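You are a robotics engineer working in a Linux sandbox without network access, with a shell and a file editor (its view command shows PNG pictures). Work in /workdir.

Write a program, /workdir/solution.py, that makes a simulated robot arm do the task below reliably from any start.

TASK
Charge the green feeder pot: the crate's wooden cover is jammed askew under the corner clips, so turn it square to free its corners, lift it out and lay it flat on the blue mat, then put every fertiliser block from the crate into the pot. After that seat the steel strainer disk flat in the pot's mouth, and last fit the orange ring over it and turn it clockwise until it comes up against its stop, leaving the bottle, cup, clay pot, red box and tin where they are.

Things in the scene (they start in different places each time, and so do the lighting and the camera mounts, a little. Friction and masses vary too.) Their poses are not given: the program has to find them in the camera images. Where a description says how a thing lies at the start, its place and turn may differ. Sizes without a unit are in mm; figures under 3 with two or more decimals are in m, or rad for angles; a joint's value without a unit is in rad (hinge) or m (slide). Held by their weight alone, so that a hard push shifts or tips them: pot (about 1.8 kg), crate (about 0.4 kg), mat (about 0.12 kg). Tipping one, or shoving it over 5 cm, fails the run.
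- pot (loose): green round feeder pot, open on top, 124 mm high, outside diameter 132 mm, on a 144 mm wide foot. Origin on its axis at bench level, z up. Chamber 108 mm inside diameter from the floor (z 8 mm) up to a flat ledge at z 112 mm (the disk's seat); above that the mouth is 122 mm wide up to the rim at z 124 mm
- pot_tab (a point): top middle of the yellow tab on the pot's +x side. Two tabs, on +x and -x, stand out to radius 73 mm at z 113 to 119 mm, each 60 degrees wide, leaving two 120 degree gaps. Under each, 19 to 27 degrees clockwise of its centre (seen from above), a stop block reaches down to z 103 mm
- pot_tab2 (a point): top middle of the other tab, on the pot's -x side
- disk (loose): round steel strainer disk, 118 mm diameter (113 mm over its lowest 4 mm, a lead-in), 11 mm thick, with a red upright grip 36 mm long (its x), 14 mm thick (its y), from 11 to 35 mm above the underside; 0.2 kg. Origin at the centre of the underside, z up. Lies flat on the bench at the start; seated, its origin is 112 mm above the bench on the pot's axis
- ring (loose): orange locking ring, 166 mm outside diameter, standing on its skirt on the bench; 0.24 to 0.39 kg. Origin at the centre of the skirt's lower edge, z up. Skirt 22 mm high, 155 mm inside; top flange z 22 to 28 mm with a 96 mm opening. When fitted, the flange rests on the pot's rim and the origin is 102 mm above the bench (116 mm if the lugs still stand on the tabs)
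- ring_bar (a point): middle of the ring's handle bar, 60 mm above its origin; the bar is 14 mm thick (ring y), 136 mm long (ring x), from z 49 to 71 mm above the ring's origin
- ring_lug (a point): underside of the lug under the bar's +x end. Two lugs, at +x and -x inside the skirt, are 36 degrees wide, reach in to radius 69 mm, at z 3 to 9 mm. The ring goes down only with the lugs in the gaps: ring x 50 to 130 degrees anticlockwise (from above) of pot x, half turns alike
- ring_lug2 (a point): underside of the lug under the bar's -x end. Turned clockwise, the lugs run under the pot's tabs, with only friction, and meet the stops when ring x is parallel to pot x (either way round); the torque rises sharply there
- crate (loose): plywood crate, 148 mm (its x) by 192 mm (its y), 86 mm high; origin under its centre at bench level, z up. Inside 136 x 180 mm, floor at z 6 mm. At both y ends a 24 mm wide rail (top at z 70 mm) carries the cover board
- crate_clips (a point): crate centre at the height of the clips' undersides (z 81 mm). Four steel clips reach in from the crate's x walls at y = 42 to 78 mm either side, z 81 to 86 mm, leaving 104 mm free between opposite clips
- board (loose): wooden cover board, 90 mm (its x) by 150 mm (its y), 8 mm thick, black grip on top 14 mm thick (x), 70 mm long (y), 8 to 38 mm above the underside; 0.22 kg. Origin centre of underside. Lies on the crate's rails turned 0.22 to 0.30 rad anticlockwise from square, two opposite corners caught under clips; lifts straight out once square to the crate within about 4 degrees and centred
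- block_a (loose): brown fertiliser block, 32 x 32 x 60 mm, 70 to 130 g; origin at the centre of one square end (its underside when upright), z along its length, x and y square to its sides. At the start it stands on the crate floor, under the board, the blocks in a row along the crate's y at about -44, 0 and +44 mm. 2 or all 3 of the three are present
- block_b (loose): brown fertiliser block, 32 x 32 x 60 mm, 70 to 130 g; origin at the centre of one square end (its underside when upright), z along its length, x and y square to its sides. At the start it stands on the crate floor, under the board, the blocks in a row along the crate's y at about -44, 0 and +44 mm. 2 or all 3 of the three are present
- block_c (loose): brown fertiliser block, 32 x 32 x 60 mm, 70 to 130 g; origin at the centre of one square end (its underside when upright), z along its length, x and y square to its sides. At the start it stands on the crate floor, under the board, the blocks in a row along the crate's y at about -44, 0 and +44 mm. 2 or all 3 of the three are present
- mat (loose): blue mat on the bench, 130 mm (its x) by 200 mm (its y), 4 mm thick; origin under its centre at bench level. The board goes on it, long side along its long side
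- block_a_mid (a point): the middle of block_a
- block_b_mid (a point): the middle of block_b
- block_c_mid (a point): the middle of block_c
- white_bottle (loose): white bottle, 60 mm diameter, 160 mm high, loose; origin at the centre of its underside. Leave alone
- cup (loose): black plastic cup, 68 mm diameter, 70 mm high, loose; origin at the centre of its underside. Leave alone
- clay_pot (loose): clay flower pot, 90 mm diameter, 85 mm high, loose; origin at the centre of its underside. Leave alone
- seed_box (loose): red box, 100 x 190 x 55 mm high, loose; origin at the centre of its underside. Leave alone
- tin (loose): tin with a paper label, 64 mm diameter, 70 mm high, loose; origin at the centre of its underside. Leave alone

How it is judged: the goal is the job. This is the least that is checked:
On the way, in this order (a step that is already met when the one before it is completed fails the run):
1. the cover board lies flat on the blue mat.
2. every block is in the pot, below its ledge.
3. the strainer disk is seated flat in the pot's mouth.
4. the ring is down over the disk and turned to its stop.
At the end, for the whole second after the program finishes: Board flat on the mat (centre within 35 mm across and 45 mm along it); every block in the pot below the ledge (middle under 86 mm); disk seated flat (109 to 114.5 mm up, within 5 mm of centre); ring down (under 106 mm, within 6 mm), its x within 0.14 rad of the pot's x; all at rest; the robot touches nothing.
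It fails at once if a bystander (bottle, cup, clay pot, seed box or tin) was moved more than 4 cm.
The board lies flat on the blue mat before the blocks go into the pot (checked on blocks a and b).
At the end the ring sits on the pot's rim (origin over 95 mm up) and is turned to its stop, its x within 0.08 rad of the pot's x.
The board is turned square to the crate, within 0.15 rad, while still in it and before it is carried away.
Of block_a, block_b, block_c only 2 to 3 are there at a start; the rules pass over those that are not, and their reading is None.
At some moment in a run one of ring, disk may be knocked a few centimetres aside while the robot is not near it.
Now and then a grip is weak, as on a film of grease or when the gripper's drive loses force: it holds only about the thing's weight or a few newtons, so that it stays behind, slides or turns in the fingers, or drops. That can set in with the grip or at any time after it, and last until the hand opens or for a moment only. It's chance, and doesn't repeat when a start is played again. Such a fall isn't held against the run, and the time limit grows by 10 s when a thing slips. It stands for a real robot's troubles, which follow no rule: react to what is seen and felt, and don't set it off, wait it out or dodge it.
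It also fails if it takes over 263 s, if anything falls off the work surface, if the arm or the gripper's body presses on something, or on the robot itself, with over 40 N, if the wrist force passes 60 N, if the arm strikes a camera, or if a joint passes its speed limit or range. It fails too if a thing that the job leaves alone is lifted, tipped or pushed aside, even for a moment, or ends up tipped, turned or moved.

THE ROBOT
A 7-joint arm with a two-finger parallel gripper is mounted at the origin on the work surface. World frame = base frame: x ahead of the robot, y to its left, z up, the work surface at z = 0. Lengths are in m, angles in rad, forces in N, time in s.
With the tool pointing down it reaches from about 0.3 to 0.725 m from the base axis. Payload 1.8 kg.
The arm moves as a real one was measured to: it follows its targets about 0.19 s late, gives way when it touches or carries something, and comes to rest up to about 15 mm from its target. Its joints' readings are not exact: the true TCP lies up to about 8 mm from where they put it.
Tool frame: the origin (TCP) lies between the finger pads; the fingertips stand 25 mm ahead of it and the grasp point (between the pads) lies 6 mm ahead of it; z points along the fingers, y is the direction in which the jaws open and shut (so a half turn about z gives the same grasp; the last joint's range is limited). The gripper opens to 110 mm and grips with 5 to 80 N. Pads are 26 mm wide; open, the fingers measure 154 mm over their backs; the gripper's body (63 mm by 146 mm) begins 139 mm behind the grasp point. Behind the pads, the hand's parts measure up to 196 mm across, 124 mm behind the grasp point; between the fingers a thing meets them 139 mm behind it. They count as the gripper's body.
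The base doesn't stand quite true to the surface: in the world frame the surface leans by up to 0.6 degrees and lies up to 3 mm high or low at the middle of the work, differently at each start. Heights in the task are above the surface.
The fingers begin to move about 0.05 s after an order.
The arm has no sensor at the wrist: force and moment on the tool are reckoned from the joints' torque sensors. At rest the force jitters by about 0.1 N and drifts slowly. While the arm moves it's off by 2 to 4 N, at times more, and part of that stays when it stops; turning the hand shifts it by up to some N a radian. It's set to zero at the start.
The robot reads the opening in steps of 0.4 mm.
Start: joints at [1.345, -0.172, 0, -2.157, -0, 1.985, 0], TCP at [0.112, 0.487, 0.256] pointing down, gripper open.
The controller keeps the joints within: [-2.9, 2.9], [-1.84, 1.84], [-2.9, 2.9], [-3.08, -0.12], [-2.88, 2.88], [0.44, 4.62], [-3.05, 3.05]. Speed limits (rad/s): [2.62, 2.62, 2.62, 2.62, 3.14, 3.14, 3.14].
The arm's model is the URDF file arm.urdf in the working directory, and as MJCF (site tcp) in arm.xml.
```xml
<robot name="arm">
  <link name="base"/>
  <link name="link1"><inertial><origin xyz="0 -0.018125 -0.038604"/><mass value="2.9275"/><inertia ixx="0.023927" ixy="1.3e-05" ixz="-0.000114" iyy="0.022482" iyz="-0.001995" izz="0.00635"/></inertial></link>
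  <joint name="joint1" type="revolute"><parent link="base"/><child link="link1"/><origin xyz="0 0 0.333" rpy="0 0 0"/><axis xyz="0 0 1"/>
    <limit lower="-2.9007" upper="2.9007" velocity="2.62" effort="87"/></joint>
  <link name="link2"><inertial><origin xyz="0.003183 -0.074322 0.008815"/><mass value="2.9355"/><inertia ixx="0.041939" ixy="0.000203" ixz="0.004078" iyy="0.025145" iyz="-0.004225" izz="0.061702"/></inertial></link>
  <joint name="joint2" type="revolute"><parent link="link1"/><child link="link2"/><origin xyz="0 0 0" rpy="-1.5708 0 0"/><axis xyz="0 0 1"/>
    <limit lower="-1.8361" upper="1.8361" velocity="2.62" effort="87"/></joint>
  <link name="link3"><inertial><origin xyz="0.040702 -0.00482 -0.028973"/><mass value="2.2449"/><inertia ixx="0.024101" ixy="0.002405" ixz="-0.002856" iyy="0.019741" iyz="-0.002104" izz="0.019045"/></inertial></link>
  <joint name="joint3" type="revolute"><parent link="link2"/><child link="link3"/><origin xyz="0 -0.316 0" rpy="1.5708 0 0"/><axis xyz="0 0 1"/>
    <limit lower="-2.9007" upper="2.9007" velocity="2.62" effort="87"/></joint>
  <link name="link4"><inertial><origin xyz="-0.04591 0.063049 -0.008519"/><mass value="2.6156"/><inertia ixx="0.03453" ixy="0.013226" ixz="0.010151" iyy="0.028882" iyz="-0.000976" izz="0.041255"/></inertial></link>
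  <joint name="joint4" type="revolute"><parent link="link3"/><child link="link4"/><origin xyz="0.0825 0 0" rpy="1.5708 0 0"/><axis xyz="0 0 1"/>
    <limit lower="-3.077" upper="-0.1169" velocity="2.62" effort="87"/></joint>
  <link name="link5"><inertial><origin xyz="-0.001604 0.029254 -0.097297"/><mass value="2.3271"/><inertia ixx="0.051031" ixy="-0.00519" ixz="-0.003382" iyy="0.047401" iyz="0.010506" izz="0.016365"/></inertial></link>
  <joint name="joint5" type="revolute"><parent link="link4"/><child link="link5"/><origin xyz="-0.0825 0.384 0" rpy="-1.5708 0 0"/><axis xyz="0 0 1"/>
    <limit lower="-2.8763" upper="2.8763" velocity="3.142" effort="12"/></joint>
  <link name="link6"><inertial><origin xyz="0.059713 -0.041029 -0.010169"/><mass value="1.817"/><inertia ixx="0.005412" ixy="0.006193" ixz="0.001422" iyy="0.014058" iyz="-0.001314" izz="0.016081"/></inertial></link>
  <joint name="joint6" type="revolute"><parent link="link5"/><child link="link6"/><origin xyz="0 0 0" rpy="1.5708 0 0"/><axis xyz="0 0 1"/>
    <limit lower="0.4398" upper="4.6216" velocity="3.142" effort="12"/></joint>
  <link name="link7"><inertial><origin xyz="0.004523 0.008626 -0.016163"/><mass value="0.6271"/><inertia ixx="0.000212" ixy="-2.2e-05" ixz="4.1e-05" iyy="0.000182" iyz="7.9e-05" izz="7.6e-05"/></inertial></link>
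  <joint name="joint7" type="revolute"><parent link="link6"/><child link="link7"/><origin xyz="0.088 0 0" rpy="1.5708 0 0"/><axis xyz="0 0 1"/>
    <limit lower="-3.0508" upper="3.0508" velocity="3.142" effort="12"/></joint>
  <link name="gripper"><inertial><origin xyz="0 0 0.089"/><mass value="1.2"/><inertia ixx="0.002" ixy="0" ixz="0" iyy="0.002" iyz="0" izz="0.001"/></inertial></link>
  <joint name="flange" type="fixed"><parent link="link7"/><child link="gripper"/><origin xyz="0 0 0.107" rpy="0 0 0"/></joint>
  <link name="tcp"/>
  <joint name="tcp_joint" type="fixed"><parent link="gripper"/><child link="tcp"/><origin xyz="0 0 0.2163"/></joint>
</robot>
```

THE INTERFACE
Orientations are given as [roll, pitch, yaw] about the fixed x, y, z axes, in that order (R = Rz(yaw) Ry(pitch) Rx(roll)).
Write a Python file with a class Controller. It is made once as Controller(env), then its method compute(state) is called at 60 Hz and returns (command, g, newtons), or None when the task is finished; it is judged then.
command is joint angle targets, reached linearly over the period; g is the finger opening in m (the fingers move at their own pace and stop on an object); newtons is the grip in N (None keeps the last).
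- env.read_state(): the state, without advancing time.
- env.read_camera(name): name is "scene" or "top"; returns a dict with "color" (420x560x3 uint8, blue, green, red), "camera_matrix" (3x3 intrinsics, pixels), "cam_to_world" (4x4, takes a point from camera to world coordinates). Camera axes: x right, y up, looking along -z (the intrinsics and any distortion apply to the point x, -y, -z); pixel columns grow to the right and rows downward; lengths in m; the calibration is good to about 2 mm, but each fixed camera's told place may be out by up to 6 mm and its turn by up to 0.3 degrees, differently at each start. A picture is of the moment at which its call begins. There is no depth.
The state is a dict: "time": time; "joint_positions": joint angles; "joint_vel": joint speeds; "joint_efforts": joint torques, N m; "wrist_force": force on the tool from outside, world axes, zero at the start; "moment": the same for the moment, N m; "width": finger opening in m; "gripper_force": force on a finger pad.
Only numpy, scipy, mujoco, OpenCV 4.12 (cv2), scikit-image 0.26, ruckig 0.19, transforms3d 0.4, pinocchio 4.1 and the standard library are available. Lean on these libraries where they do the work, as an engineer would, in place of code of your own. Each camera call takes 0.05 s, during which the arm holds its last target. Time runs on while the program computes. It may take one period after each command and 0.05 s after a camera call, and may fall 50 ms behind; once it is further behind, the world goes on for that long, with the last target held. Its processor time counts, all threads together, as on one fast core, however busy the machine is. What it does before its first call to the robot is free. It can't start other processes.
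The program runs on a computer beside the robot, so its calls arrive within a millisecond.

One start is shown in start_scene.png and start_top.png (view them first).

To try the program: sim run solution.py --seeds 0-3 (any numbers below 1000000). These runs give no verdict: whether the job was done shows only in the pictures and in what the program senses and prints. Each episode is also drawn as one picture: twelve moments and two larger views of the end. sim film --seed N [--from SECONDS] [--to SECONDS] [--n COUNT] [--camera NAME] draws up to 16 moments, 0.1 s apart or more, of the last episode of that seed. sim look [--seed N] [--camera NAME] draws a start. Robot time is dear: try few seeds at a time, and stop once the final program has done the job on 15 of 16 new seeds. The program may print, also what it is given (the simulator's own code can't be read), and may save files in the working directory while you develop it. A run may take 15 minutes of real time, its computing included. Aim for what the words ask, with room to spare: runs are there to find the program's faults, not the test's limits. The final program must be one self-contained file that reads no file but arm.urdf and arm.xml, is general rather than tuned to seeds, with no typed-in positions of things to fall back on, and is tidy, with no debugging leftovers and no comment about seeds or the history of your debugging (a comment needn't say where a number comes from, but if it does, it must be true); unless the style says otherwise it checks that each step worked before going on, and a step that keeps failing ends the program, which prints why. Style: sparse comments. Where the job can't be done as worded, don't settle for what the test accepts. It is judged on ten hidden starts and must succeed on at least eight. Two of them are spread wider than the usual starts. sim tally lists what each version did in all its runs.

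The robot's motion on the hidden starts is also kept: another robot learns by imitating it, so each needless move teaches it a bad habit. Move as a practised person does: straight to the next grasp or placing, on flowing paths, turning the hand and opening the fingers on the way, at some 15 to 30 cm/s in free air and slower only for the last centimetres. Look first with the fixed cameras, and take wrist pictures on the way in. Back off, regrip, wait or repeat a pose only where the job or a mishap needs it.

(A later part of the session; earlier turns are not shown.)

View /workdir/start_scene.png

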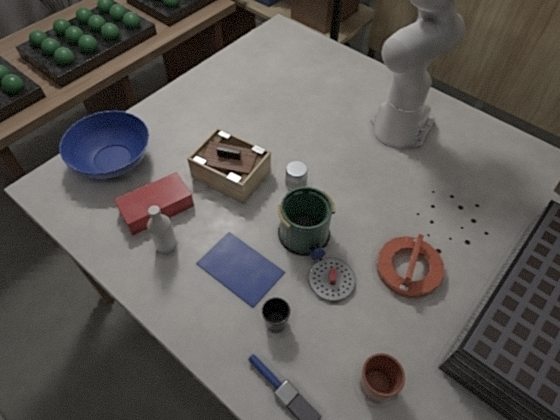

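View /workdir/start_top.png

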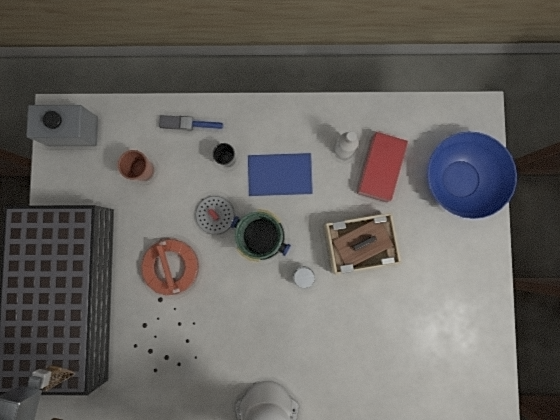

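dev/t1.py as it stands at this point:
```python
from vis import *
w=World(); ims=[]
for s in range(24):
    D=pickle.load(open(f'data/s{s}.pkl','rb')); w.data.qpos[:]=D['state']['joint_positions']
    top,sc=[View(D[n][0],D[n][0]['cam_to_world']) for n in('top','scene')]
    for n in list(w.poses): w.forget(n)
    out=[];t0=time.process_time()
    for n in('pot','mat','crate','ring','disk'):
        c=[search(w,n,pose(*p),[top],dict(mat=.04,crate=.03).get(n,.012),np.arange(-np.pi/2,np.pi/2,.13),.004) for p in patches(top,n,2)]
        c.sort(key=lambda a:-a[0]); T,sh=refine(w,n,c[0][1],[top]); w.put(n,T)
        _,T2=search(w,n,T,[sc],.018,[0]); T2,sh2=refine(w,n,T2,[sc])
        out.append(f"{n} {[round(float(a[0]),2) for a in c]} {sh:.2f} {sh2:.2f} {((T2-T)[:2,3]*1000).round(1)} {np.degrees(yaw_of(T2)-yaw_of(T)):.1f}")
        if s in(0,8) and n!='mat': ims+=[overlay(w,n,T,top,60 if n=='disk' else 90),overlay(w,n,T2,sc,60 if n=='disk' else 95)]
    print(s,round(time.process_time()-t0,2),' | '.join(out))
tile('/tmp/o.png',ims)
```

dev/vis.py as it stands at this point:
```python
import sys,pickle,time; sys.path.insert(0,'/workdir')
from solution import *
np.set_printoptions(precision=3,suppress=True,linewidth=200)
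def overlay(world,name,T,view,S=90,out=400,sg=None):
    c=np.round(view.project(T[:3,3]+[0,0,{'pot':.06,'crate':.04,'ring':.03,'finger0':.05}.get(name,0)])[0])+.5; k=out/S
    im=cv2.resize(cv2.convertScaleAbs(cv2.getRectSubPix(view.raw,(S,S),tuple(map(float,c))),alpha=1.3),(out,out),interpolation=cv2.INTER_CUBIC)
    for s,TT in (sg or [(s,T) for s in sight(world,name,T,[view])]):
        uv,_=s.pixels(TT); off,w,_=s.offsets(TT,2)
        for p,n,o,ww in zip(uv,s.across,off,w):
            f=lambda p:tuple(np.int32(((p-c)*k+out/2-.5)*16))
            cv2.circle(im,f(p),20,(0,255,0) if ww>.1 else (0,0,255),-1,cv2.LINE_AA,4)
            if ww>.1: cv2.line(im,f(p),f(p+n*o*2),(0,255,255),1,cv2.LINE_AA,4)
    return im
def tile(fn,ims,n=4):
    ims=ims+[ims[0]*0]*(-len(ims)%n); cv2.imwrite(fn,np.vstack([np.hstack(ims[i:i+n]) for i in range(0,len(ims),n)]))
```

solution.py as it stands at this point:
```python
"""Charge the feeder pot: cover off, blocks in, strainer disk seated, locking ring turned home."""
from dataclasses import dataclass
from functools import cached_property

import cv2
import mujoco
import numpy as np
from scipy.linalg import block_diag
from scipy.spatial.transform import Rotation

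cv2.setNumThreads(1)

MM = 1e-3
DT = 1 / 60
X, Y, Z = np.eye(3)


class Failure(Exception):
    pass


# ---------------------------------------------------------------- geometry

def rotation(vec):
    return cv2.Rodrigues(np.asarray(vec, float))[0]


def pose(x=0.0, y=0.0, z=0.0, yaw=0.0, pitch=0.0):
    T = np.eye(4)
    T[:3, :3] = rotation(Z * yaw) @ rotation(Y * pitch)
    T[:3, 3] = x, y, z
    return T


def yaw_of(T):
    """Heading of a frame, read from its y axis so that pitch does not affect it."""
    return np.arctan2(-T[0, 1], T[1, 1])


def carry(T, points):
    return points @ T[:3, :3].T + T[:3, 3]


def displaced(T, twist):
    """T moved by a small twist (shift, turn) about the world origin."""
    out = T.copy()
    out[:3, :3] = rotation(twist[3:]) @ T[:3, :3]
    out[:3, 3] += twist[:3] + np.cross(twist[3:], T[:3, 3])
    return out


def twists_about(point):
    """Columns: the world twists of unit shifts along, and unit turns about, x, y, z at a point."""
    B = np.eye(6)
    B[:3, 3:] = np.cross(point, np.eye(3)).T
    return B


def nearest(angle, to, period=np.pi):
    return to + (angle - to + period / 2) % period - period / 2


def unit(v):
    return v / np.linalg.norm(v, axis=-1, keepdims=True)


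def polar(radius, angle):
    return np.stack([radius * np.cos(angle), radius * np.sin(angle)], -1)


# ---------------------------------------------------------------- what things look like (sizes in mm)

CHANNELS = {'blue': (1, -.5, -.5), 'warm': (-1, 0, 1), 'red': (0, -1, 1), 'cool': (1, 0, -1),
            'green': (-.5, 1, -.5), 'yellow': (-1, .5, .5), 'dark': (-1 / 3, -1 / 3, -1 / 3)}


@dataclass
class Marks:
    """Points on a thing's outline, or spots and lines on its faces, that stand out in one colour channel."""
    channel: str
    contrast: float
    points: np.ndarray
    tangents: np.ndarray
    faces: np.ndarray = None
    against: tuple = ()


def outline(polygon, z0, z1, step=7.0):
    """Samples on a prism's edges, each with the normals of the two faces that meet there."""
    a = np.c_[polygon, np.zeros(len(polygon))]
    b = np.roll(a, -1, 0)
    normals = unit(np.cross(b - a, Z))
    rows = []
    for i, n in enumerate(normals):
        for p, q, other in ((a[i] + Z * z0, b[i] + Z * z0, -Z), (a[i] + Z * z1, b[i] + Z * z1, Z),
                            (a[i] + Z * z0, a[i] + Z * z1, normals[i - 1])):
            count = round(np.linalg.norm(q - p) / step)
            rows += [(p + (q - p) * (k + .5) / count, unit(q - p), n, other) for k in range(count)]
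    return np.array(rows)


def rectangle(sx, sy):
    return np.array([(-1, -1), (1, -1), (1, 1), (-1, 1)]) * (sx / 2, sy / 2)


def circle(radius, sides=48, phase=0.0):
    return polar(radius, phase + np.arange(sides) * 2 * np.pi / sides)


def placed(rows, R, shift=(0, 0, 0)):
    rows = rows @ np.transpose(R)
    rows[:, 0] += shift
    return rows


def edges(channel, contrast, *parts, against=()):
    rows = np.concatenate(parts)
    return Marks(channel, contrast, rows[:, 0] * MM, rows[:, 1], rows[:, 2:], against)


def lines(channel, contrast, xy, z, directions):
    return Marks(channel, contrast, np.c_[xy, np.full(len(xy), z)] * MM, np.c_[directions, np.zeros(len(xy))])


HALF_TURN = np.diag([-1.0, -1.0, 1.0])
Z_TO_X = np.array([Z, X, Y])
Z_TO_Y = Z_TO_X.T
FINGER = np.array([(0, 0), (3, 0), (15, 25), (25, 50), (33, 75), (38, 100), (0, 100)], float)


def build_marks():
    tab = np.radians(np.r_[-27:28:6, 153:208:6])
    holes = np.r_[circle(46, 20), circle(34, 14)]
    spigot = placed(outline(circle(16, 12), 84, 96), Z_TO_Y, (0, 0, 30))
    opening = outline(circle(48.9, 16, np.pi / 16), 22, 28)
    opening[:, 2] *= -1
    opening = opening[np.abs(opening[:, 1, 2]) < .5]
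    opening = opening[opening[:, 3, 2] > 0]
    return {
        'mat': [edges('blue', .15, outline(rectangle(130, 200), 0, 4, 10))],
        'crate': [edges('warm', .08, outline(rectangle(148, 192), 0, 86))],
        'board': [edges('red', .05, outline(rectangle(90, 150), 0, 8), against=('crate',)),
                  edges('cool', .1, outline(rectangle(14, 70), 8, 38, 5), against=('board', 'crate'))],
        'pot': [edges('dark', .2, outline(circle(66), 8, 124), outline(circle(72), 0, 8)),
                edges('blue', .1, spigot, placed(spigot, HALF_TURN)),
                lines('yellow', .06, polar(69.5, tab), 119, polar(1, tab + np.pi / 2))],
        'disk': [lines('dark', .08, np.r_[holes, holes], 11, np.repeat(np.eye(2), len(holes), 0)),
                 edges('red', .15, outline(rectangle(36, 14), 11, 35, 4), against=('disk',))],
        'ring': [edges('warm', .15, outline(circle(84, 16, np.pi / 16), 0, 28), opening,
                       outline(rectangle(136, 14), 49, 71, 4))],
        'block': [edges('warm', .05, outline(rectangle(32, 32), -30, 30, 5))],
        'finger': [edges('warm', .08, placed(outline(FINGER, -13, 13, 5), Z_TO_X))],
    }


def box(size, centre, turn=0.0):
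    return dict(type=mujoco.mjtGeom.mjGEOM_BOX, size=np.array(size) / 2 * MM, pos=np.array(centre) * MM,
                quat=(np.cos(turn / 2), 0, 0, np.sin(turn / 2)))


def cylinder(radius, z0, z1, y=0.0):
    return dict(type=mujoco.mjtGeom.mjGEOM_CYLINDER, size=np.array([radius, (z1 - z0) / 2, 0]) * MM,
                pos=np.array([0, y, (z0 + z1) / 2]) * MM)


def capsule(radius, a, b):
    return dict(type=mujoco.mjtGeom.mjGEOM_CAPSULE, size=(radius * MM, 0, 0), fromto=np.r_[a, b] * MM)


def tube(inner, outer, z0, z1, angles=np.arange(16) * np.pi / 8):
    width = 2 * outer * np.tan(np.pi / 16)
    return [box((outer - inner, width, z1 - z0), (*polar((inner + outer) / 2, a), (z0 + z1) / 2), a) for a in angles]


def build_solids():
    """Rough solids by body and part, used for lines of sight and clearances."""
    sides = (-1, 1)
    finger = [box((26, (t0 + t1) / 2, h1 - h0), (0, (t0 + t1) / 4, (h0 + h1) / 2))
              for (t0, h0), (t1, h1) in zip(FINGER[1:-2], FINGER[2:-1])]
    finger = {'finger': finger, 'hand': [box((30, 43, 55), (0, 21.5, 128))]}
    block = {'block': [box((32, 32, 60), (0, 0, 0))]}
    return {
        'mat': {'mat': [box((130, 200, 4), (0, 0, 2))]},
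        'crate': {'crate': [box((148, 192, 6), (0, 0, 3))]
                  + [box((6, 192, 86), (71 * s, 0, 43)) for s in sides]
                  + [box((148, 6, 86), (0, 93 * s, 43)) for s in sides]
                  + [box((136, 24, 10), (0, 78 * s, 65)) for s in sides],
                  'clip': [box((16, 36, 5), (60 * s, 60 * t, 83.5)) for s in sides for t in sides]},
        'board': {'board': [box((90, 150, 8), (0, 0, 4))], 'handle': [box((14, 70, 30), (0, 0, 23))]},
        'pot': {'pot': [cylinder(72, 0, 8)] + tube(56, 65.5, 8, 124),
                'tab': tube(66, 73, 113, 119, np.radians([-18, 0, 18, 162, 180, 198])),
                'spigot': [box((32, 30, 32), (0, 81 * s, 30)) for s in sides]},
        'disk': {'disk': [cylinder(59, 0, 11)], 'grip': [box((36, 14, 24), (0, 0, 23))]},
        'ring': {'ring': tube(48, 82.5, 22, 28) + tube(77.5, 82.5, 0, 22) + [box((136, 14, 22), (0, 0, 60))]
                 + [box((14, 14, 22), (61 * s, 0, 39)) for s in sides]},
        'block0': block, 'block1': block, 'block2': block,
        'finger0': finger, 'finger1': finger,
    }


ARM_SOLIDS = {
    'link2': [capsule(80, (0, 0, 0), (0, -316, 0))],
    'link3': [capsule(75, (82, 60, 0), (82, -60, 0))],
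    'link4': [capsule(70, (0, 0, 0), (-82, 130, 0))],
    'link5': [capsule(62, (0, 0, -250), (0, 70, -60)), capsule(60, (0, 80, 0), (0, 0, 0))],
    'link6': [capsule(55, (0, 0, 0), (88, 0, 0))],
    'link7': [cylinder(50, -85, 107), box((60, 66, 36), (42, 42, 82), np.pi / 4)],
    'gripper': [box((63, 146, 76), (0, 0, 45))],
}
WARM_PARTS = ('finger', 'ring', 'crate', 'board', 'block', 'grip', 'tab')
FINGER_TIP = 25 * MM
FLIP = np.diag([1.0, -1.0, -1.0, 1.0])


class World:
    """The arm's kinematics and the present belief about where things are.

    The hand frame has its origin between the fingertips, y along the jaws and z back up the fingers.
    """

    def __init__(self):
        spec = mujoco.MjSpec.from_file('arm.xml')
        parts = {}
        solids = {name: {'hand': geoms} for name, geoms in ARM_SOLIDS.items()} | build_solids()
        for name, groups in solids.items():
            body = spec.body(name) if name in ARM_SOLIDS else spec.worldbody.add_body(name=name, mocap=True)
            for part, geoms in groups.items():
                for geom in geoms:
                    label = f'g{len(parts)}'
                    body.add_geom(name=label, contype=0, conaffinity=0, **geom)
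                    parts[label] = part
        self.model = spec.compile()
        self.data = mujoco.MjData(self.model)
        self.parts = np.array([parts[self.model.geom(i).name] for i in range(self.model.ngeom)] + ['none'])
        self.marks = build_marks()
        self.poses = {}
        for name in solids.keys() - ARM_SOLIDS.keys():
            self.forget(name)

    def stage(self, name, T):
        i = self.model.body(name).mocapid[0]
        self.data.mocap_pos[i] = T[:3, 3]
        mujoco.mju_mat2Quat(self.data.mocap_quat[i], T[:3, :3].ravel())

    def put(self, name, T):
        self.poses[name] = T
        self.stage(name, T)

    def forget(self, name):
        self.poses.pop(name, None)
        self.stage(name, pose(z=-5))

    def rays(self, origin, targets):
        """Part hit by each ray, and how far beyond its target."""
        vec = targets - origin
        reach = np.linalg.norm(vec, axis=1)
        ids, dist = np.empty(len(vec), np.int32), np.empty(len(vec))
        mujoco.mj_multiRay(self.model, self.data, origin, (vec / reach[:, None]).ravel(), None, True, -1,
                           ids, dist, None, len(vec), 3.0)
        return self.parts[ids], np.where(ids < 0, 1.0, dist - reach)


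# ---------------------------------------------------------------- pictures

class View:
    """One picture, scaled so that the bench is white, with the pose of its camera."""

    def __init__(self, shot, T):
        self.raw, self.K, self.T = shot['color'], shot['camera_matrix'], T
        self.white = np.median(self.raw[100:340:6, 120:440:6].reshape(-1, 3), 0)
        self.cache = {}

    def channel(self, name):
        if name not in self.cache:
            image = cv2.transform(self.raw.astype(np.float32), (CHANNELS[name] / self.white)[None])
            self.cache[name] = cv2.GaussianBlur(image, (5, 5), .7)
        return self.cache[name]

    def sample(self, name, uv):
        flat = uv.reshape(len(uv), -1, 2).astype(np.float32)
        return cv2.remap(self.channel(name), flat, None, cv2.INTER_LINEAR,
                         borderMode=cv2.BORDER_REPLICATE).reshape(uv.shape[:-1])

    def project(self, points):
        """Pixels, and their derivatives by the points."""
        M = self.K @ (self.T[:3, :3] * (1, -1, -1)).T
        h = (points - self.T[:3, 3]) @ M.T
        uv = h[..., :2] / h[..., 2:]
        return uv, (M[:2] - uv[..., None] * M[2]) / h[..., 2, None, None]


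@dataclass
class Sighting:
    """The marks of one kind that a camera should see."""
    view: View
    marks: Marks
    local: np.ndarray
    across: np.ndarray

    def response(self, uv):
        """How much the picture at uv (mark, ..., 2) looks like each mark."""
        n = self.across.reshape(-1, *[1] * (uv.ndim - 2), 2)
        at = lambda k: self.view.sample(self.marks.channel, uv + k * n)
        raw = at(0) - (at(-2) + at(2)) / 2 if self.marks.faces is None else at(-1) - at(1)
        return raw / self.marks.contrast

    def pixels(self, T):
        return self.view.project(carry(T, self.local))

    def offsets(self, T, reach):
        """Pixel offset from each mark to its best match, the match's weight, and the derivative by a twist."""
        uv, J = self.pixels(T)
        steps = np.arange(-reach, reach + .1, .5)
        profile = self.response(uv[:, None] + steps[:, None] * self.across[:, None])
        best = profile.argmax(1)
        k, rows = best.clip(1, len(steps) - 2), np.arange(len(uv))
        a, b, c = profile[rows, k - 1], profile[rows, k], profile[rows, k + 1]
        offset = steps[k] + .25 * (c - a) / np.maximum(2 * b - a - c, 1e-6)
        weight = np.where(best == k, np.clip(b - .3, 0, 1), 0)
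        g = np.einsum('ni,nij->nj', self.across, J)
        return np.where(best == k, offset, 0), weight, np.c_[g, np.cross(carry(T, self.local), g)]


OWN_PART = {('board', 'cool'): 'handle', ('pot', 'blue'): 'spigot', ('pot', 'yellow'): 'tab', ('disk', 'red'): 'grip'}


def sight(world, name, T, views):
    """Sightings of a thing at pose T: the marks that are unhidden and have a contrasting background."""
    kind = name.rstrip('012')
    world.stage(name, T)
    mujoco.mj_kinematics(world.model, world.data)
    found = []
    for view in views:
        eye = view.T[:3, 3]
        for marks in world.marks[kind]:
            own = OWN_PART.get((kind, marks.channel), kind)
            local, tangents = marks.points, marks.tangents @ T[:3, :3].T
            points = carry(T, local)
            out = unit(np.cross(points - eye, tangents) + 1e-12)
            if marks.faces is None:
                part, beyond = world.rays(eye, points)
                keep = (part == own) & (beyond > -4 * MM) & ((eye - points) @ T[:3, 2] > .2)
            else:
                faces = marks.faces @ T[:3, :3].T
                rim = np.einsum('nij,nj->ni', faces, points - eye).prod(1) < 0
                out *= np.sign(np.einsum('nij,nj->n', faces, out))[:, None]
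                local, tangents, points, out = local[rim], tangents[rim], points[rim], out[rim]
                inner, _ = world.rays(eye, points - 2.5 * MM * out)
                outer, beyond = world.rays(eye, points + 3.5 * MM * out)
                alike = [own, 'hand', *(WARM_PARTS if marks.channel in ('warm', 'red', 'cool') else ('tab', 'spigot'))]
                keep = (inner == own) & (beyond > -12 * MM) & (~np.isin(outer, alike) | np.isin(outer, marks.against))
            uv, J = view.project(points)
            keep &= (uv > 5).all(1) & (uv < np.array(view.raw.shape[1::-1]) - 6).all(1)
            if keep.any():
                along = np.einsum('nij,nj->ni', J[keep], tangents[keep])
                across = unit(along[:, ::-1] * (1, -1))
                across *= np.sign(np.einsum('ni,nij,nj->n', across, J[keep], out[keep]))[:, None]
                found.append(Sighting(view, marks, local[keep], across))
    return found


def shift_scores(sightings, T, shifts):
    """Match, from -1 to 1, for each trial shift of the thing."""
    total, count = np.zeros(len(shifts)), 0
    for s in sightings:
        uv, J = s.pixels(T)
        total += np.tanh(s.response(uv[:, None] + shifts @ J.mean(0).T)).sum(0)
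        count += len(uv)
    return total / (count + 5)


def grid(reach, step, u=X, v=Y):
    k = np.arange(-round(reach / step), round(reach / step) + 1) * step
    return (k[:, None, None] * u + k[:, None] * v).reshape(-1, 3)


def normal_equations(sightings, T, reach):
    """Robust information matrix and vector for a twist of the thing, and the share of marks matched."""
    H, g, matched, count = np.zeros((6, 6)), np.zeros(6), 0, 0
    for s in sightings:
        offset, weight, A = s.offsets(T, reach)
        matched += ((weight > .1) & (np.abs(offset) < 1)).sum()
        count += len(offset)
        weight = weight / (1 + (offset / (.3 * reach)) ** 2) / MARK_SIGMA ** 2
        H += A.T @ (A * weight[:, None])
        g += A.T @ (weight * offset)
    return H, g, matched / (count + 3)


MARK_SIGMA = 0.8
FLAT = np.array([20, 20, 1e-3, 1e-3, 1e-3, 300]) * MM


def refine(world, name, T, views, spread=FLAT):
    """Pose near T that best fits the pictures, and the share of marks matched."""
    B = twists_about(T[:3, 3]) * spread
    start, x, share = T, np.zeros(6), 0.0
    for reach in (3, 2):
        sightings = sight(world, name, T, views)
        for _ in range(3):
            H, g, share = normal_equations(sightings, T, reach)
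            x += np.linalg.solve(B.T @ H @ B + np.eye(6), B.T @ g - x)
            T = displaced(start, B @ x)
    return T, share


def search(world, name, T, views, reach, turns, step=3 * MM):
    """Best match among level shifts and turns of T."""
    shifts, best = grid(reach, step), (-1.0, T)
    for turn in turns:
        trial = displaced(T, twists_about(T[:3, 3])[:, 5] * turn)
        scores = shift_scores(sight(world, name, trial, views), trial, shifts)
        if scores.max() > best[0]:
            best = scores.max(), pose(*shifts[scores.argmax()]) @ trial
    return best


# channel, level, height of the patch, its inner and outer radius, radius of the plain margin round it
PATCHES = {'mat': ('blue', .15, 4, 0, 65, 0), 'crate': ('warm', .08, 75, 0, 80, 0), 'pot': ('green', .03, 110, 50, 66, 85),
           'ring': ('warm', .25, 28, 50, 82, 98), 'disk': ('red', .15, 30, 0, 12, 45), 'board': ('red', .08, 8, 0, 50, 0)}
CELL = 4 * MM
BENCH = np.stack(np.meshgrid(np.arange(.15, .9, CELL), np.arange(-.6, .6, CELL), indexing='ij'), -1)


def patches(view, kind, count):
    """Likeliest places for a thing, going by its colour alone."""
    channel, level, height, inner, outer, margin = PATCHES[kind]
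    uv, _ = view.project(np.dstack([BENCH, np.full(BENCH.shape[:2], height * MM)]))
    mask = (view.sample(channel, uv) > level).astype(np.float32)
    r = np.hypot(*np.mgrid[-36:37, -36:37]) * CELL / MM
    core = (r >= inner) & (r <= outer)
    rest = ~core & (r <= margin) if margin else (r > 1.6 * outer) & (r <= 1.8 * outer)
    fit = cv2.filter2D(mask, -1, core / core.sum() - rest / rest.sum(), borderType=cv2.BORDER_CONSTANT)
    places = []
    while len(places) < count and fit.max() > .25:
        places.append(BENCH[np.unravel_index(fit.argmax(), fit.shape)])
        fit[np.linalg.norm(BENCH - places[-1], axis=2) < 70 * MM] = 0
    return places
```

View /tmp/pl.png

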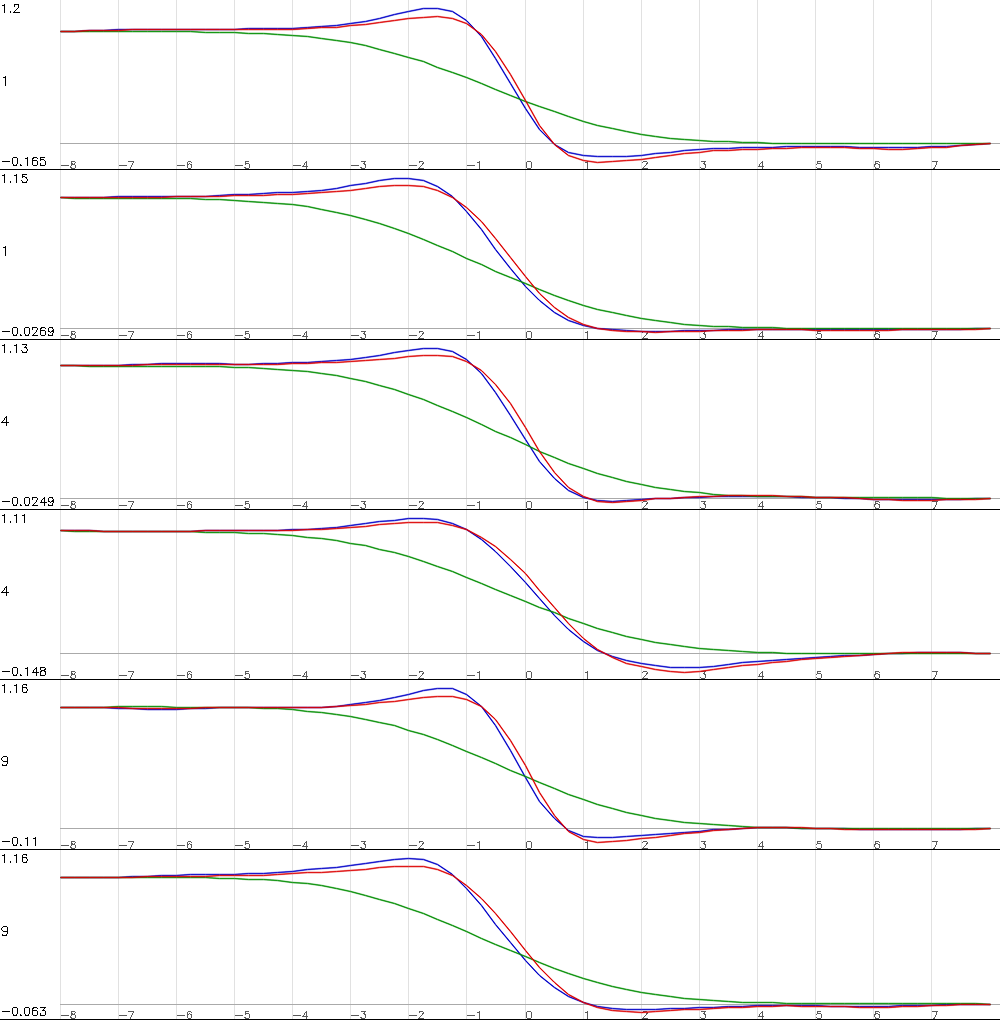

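```bash
cd /workdir; python - <<'E'
s=open('solution.py').read()
a=s.index("@dataclass\nclass Sighting"); b=s.index("def shift_scores")
s=s[:a]+'''@dataclass
class Sighting:
    """The marks of one kind that a camera should see. Fine ones are matched by brightness, which is sharper."""
    view: View
    marks: Marks
    local: np.ndarray
    across: np.ndarray
    fine: bool

    def response(self, uv):
        """How much the picture at uv (mark, ..., 2) looks like each mark."""
        n = self.across.reshape(-1, *[1] * (uv.ndim - 2), 2)
        at = lambda k: self.view.sample('light' if self.fine else self.marks.channel, uv + k * n)
        if self.fine:
            inner, outer = at(-.7), at(.7)
            return np.abs(inner - outer) / (.06 * np.sqrt(inner + outer + .05))
        raw = at(0) - (at(-2) + at(2)) / 2 if self.marks.faces is None else at(-1.5) - at(1.5)
        return raw / self.marks.contrast

    def pixels(self, T):
        return self.view.project(carry(T, self.local))

    def offsets(self, T, reach):
        """Pixel offset from each mark to its best match, the match's weight, and the derivative by a twist."""
        uv, J = self.pixels(T)
        steps = np.arange(-reach, reach + .1, .5)
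        profile = self.response(uv[:, None] + steps[:, None] * self.across[:, None])
        middle = profile[:, 1:-1]
        peaks = np.where((middle > profile[:, :-2]) & (middle >= profile[:, 2:]), middle, 0)
        k, rows = 1 + (peaks / (1 + (2 * steps[1:-1] / reach) ** 2)).argmax(1), np.arange(len(uv))
        a, b, c = profile[rows, k - 1], profile[rows, k], profile[rows, k + 1]
        offset = steps[k] + np.clip(.25 * (c - a) / np.maximum(2 * b - a - c, 1e-6), -.5, .5)
        weight = np.clip(peaks[rows, k - 1] - .4, 0, 1)
        g = np.einsum('ni,nij->nj', self.across, J)
        return offset, weight, np.c_[g, np.cross(carry(T, self.local), g)]


def sight(world, name, T, views, fine=False):
    """Sightings of a thing at pose T: the marks that are unhidden and should show."""
    kind = name.rstrip('012')
    world.stage(name, T)
    mujoco.mj_kinematics(world.model, world.data)
    found = []
    for view in views:
        eye = view.T[:3, 3]
        for marks in world.marks[kind]:
            if fine and not marks.exact:
                continue
            own = marks.part or kind
            local, tangents = marks.points, marks.tangents @ T[:3, :3].T
            points = carry(T, local)
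            out = unit(np.cross(points - eye, tangents) + 1e-12)
            if marks.faces is None:
                part, beyond = world.rays(eye, points)
                keep = (part == own) & (beyond > -4 * MM) & ((eye - points) @ T[:3, 2] > .2)
            else:
                faces = marks.faces @ T[:3, :3].T
                facing = np.einsum('nij,nj->ni', faces, unit(eye - points))
                shown = facing.prod(1) < 0
                if fine:
                    shown |= (facing.min(1) > 0) & ((faces[:, 0] * faces[:, 1]).sum(1) < .5)
                shown &= np.abs((tangents * unit(eye - points)).sum(1)) < .9
                out *= np.sign(np.einsum('nij,nj->n', faces, out))[:, None]
                local, tangents, points, out = local[shown], tangents[shown], points[shown], out[shown]
                inner, depth = world.rays(eye, points - 2 * MM * out)
                outer, beyond = world.rays(eye, points + 3 * MM * out)
                keep = (inner == own) & (depth > -15 * MM) & (beyond > -12 * MM)
                if not fine:
                    keep &= ~np.isin(outer, marks.unlike)
                keep &= ~np.isin(outer, ('tab', 'spigot', 'hand'))
            uv, J = view.project(points)
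            keep &= (uv > 5).all(1) & (uv < np.array(view.raw.shape[1::-1]) - 6).all(1)
            if keep.any():
                along = np.einsum('nij,nj->ni', J[keep], tangents[keep])
                across = unit(along[:, ::-1] * (1, -1))
                across *= np.sign(np.einsum('ni,nij,nj->n', across, J[keep], out[keep]))[:, None]
                found.append(Sighting(view, marks, local[keep], across, fine and marks.faces is not None))
    return found


'''+s[b:]
s=s.replace('''    faces: np.ndarray = None
    against: tuple = ()
''','''    faces: np.ndarray = None
    part: str = None
    unlike: tuple = ()
    exact: bool = True
''')
a=s.index("def edges(");b=s.index("HALF_TURN")
s=s[:a]+'''def edges(channel, contrast, *outlines, **more):
    rows = np.concatenate(outlines)
    return Marks(channel, contrast, rows[:, 0] * MM, rows[:, 1], rows[:, 2:], **more)


def lines(channel, contrast, xy, z, directions, **more):
    points, tangents = np.c_[xy, np.full(len(xy), z)] * MM, np.c_[directions, np.zeros(len(xy))]
    return Marks(channel, contrast, points, tangents, **more)


def hole(polygon, z):
    """The upper edge of an opening."""
    rows = outline(polygon, z - 1, z)
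    rows[:, 2] *= -1
    return rows[rows[:, 3, 2] > .5]


'''+s[b:]
a=s.index("def build_marks");b=s.index("def box(")
s=s[:a]+'''def build_marks():
    tab = np.radians(np.r_[-27:28:4.5, 153:208:4.5])
    holes = np.r_[circle(46, 20), circle(34, 14)]
    spigot = placed(outline(circle(16, 12), 84, 96), Z_TO_Y, (0, 0, 30))
    warm = ('finger', 'ring', 'crate', 'board', 'block', 'grip')
    return {
        'mat': [edges('blue', .15, outline(rectangle(130, 200), 0, 4, 10))],
        'crate': [edges('warm', .05, outline(rectangle(148, 192), 0, 86, 9), unlike=warm)],
        'board': [edges('red', .04, outline(rectangle(90, 150), 0, 8), unlike=('finger', 'ring', 'board', 'block')),
                  edges('cool', .06, outline(rectangle(14, 70), 8, 38, 5), part='handle', unlike=('handle',))],
        'pot': [edges('dark', .2, outline(circle(66), 8, 124), outline(circle(72), 0, 8), unlike=('pot',)),
                edges('blue', .1, spigot, placed(spigot, HALF_TURN), part='spigot', unlike=('mat',)),
                lines('yellow', .02, polar(69.5, tab), 119, polar(1, tab + np.pi / 2), part='tab', exact=False)],
        'disk': [lines('dark', .08, np.r_[holes, holes], 11, np.repeat(np.eye(2), len(holes), 0)),
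                 edges('red', .1, outline(rectangle(36, 14), 11, 35, 4), part='grip', unlike=warm, exact=False)],
        'ring': [edges('warm', .15, outline(circle(84, 16, np.pi / 16), 0, 28, 10), hole(circle(48.9, 16, np.pi / 16), 28),
                       outline(rectangle(136, 14), 49, 71, 4), unlike=warm)],
        'block': [edges('warm', .05, outline(rectangle(32, 32), -30, 30, 5), unlike=warm)],
        'finger': [edges('warm', .06, placed(outline(FINGER, -13, 13, 5), Z_TO_X), unlike=warm)],
    }


'''+s[b:]
s=s.replace("WARM_PARTS = ('finger', 'ring', 'crate', 'board', 'block', 'grip', 'tab')\n","")
s=s.replace("""        self.cache = {}
""","""        grey = cv2.cvtColor(self.raw, cv2.COLOR_BGR2GRAY)
        linear = (np.arange(256, dtype=np.float32) / np.float32(self.white.mean())) ** 2
        self.cache = {'light': cv2.GaussianBlur(cv2.LUT(grey, linear), (3, 3), .6)}
""")
s=s.replace("'dark': (-1 / 3, -1 / 3, -1 / 3)","'dark': (-.11, -.59, -.3)")
s=s.replace("""    for reach in (3, 2):
        sightings = sight(world, name, T, views)
""","""    for reach, fine in ((3, False), (2, True)):
        sightings = sight(world, name, T, views, fine)
""")
s=s.replace("weight / (1 + (offset / (.3 * reach)) ** 2)","weight / (1 + (offset / (.35 * reach)) ** 2) ** 2")
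s=s.replace("'crate': ('warm', .08, 75, 0, 80, 0)","'crate': ('warm', .04, 75, 0, 75, 0)")
s+='''

def adjust_cameras(world, views, names):
    """Refine both cameras and the things' poses together, in a frame whose z = 0 is the bench.

    Returns the twist that this gave the robot's base.
    """
    middle = np.mean([world.poses[name][:3, 3] for name in names], 0)
    bench = twists_about(middle) * np.array([1e-3, 1e-3, 1.7, 4.5, 4.5, 1e-3]) * MM
    mounts = [twists_about(view.T[:3, 3]) * np.array([2.5, 2.5, 2.5, 2.5, 2.5, 2.5]) * MM for view in views]
    things = [twists_about(world.poses[name][:3, 3]) * FLAT for name in names]
    B = block_diag(bench, *mounts, *things).reshape(-1, 6, 6 * (1 + len(views) + len(names)))
    cameras, bodies = B[0] + B[1:1 + len(views)], B[1 + len(views):]
    told, start, x = [view.T for view in views], dict(world.poses), np.zeros(B.shape[2])
    for reach, fine in ((4, False), (2, True)):
        seen = [(name, body - camera, sight(world, name, world.poses[name], [view], fine))
                for name, body in zip(names, bodies) for view, camera in zip(views, cameras)]
        for _ in range(3):
            H, g = np.eye(len(x)), -x
            for name, D, sightings in seen:
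                h, b, _ = normal_equations(sightings, world.poses[name], reach)
                H, g = H + D.T @ h @ D, g + D.T @ b
            x = x + np.linalg.solve(H, g)
            for view, T, camera in zip(views, told, cameras):
                view.T = displaced(T, camera @ x)
            for name, body in zip(names, bodies):
                world.put(name, displaced(start[name], body @ x))
    return B[0] @ x
'''
open('solution.py','w').write(s)
E
sed -i 's/for s in sight(world,name,T,\[view\])/for s in sight(world,name,T,[view],True)/' dev/vis.py
cat > dev/t1.py <<'E'
from vis import *
w=World(); ims=[]; res={}; keep=[]
show=[int(a) for a in sys.argv[1:]]
for s in range(24):
    D=pickle.load(open(f'data/s{s}.pkl','rb')); w.data.qpos[:]=D['state']['joint_positions']
    top,sc=[View(D[n][0],D[n][0]['cam_to_world']) for n in('top','scene')]
    for n in list(w.poses): w.forget(n)
    out=[];t0=time.process_time(); names=('pot','mat','ring','disk','crate')
    for n in names:
        ps=[p for p in patches(top,n,3) if all(np.linalg.norm(p-T[:2,3])>.1 for T in w.poses.values())]
        c=[search(w,n,pose(*p),[top],dict(mat=.04,crate=.03).get(n,.012),np.arange(-np.pi/2,np.pi/2,.13),.004) for p in ps]
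        c.sort(key=lambda a:-a[0]); T,sh=refine(w,n,c[0][1],[top]); w.put(n,T); out.append(f"{n} {[round(float(a[0]),2) for a in c]}")
    shifts=grid(.021,.003); sco=sum(shift_scores(sight(w,n,w.poses[n],[sc]),w.poses[n],shifts) for n in names)
    sh=shifts[sco.argmax()]; t1=time.process_time()
    for n in names: w.put(n,pose(*sh/2)@w.poses[n])
    import solution
    sc.T=pose(*-sh/2)@sc.T; top.T=pose(*sh/2)@top.T
    b=adjust_cameras(w,[top,sc],names); t2=time.process_time()
    C=w.poses['crate']; T=refine(w,'board',C@pose(z=.07,yaw=.26),[top,sc])[0]; w.put('board',T); out.append(str(((np.linalg.inv(C)@T)[:2,3]*1000).round(1))+f' {yaw_of(np.linalg.inv(C)@T):.2f}')
    for n in names+('board',):
        T=w.poses[n]; (A,sa),(B,sb)=refine(w,n,T,[top]),refine(w,n,T,[sc]); w.put(n,T)
        res.setdefault(n,[]).append(np.r_[(B-A)[:2,3]*1000,np.degrees(yaw_of(B)-yaw_of(A)),sa,sb])
        if s in show: ims+=[overlay(w,n,T,v,60 if n=='disk' else 95) for v in(top,sc)]
    keep.append((dict(w.poses),top.T,sc.T))
    print(s,round(t1-t0,2),round(t2-t1,2),' | '.join(out),(b*1000).round(1))
for n,r in res.items(): print(n,np.mean(r,0),np.std(r,0),np.min(r,0),np.max(r,0))
pickle.dump(keep,open('data/fits.pkl','wb'))
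if ims: tile('/tmp/o.png',ims)
E
python dev/t1.py 8
```

View /tmp/o.png

```text
0 1.33 0.12 pot [0.8] | mat [0.82, 0.44, 0.24] | ring [0.86, 0.2] | disk [0.92, 0.17, 0.15] | crate [0.68, 0.62] | [-3.6 -5.6] 0.22 [-0.   0.  -0.7 -6.5 -1.1 -0. ]
1 1.2 0.11 pot [0.83] | mat [0.82, 0.43, 0.27] | ring [0.83, 0.25] | disk [0.9, 0.21, 0.18] | crate [0.63, 0.61] | [-0.1 -3.2] 0.26 [ 0.   0.   0.9 -3.6 -1.6 -0. ]
2 1.2 0.11 pot [0.86] | mat [0.73, 0.4, 0.2] | ring [0.76] | disk [0.91, 0.16, 0.14] | crate [0.75, 0.5] | [-1.6  1. ] 0.22 [ 0.   0.   0.3 -7.2 -3.1 -0. ]
3 1.15 0.1 pot [0.86] | mat [0.75, 0.4, 0.24] | ring [0.83] | disk [0.77, 0.17, 0.16] | crate [0.7, 0.68] | [-6.2 -4.4] 0.11 [ 0.   0.   2.3 -2.8  0.8  0. ]
4 1.32 0.12 pot [0.8] | mat [0.76, 0.4, 0.32] | ring [0.84, 0.18] | disk [0.82, 0.18, 0.17] | crate [0.67, 0.57] | [0.6 0.9] 0.26 [-0.  -0.  -1.7 -0.7 -3.9 -0. ]
5 1.25 0.12 pot [0.83] | mat [0.75, 0.48, 0.26] | ring [0.81] | disk [0.77, 0.17, 0.17] | crate [0.7, 0.66] | [-2.4  4. ] 0.22 [ 0.  -0.   1.2 -7.6 -1.4 -0. ]
6 1.03 0.1 pot [0.79] | mat [0.63, 0.34, 0.25] | ring [0.85, 0.18] | disk [0.81, 0.22, 0.17] | crate [0.69, 0.53] | [ 0.4 -4.1] 0.28 [-0.  -0.  -2.4 -4.8 -5.7 -0. ]
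7 1.09 0.08 pot [0.86] | mat [0.81, 0.42, 0.28] | ring [0.8] | disk [0.74, 0.18, 0.16] | crate [0.74, 0.71] | [1.3 0.1] 0.23 [-0.   0.   1.4 -7.1  0.7  0. ]
8 1.12 0.08 pot [0.81] | mat [0.74, 0.43, 0.28] | ring [0.82] | disk [0.88, 0.19, 0.18] | crate [0.7, 0.69] | [-0.5 -3.6] 0.28 [ 0.   0.   0.4 -0.5 -1.3  0. ]
9 1.26 0.08 pot [0.81] | mat [0.77, 0.43, 0.25] | ring [0.8] | disk [0.92, 0.16, 0.16] | crate [0.74, 0.71] | [18.8  0.4] 0.01 [ 0.   0.  -1.4 -3.1 -5.   0. ]
10 1.11 0.1 pot [0.82] | mat [0.79, 0.28, 0.24] | ring [0.71] | disk [0.64, 0.19, 0.18] | crate [0.67, 0.54] | [-5.5 -5.6] 0.21 [ 0.   0.  -0.3 -7.  -2.4  0. ]
11 1.24 0.12 pot [0.78] | mat [0.8, 0.42, 0.31] | ring [0.72, 0.19] | disk [0.82, 0.23, 0.12] | crate [0.7, 0.64] | [ 0.7 -0. ] 0.26 [ 0.   0.   2.8 -3.8  1.   0. ]
12 1.24 0.13 pot [0.71] | mat [0.82, 0.3, 0.3] | ring [0.85] | disk [0.83, 0.24, 0.17] | crate [0.75, 0.71] | [1.7 2.3] 0.25 [0.  0.  2.8 1.9 2.  0. ]
13 1.19 0.12 pot [0.85] | mat [0.73, 0.4, 0.24] | ring [0.77] | disk [0.9, 0.16] | crate [0.67, 0.66] | [-8.1 -2.4] 0.15 [ 0.   0.  -1.4 -5.2 -4.4  0. ]
14 1.24 0.12 pot [0.84] | mat [0.76, 0.27, 0.25] | ring [0.82] | disk [0.82, 0.16, 0.15] | crate [0.62, 0.61] | [ 0.1 -0.1] 0.22 [ 0.   0.   2.9 -2.4  2.1  0. ]
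15 1.22 0.12 pot [0.78] | mat [0.74, 0.27, 0.27] | ring [0.78] | disk [0.79, 0.15, 0.15] | crate [0.59, 0.59] | [6.3 1.5] 0.16 [ 0.   0.   3.4 -7.4  1.9 -0. ]
16 1.21 0.12 pot [0.76] | mat [0.83, 0.5, 0.29] | ring [0.84] | disk [0.9, 0.26, 0.19] | crate [0.72, 0.52] | [-1.9  6. ] 0.27 [ 0.   0.   0.9 -1.1  1.  -0. ]
17 1.18 0.11 pot [0.79] | mat [0.66, 0.36, 0.21] | ring [0.76] | disk [0.82, 0.19, 0.15] | crate [0.77, 0.64] | [-18.9   0.3] -0.02 [ 0.   0.  -0.2 -6.2 -1.9 -0. ]
18 1.18 0.11 pot [0.81] | mat [0.8, 0.31, 0.27] | ring [0.84] | disk [0.9, 0.31, 0.19] | crate [0.71, 0.66] | [ 2.7 -0.8] 0.35 [ 0.   0.   2.5 -4.9  0.8  0. ]
19 1.17 0.12 pot [0.75] | mat [0.74, 0.28, 0.27] | ring [0.78] | disk [0.86, 0.22, 0.16] | crate [0.75, 0.7] | [-15.2  -1.4] 0.02 [-0.  -0.   0.4 -1.2 -0.4 -0. ]
20 1.22 0.12 pot [0.83] | mat [0.8, 0.42, 0.3] | ring [0.79] | disk [0.87, 0.16, 0.13] | crate [0.58, 0.57] | [-1.7  5.4] 0.22 [0.  0.  1.1 6.  2.2 0. ]
21 1.2 0.11 pot [0.74] | mat [0.66, 0.35, 0.26] | ring [0.75] | disk [0.71, 0.19, 0.17] | crate [0.67, 0.58] | [-16.7   0.2] 0.04 [ 0.   0.  -0.8 -3.4 -2.4  0. ]
22 1.26 0.13 pot [0.87] | mat [0.81, 0.43, 0.27] | ring [0.81] | disk [0.79, 0.19, 0.18] | crate [0.66, 0.5] | [-5.1  3.5] 0.17 [ 0.   0.  -0.2 -2.5 -3.4  0. ]
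23 1.26 0.12 pot [0.71] | mat [0.77, 0.41, 0.29] | ring [0.81] | disk [0.86, 0.18, 0.13] | crate [0.68, 0.56] | [-10.2   4. ] 0.36 [0.  0.  2.  0.1 2.4 0. ]
pot [ 0.263  0.819 -0.922  0.801  0.826] [0.738 0.864 6.768 0.073 0.055] [ -1.19   -1.532 -19.305   0.659   0.733] [ 2.59   2.145 16.737  0.914  0.926]
mat [ 0.08  -0.21  -0.068  0.967  0.969] [0.307 0.418 0.111 0.001 0.006] [-0.584 -1.389 -0.296  0.965  0.941] [0.873 0.477 0.155 0.971 0.971]
ring [-0.169 -0.219 -0.061  0.802  0.799] [0.344 0.487 0.682 0.05  0.051] [-0.645 -1.344 -1.711  0.716  0.689] [0.593 0.54  1.586 0.898 0.869]
disk [-0.153 -0.093 -0.104  0.958  0.956] [0.288 0.24  0.122 0.    0.006] [-0.699 -0.599 -0.302  0.958  0.928] [0.48  0.506 0.145 0.958 0.958]
crate [ 0.441 -1.727 -0.434  0.553  0.497] [2.282 4.138 1.628 0.149 0.192] [ -5.499 -17.343  -4.682   0.316   0.233] [4.414 4.212 2.817 0.86  0.903]
board [-2.01  -1.351 -1.324  0.489  0.505] [3.008 3.891 4.608 0.282 0.202] [ -9.479  -9.241 -12.933   0.097   0.182] [ 2.509  6.68  13.187  0.907  0.808]
```

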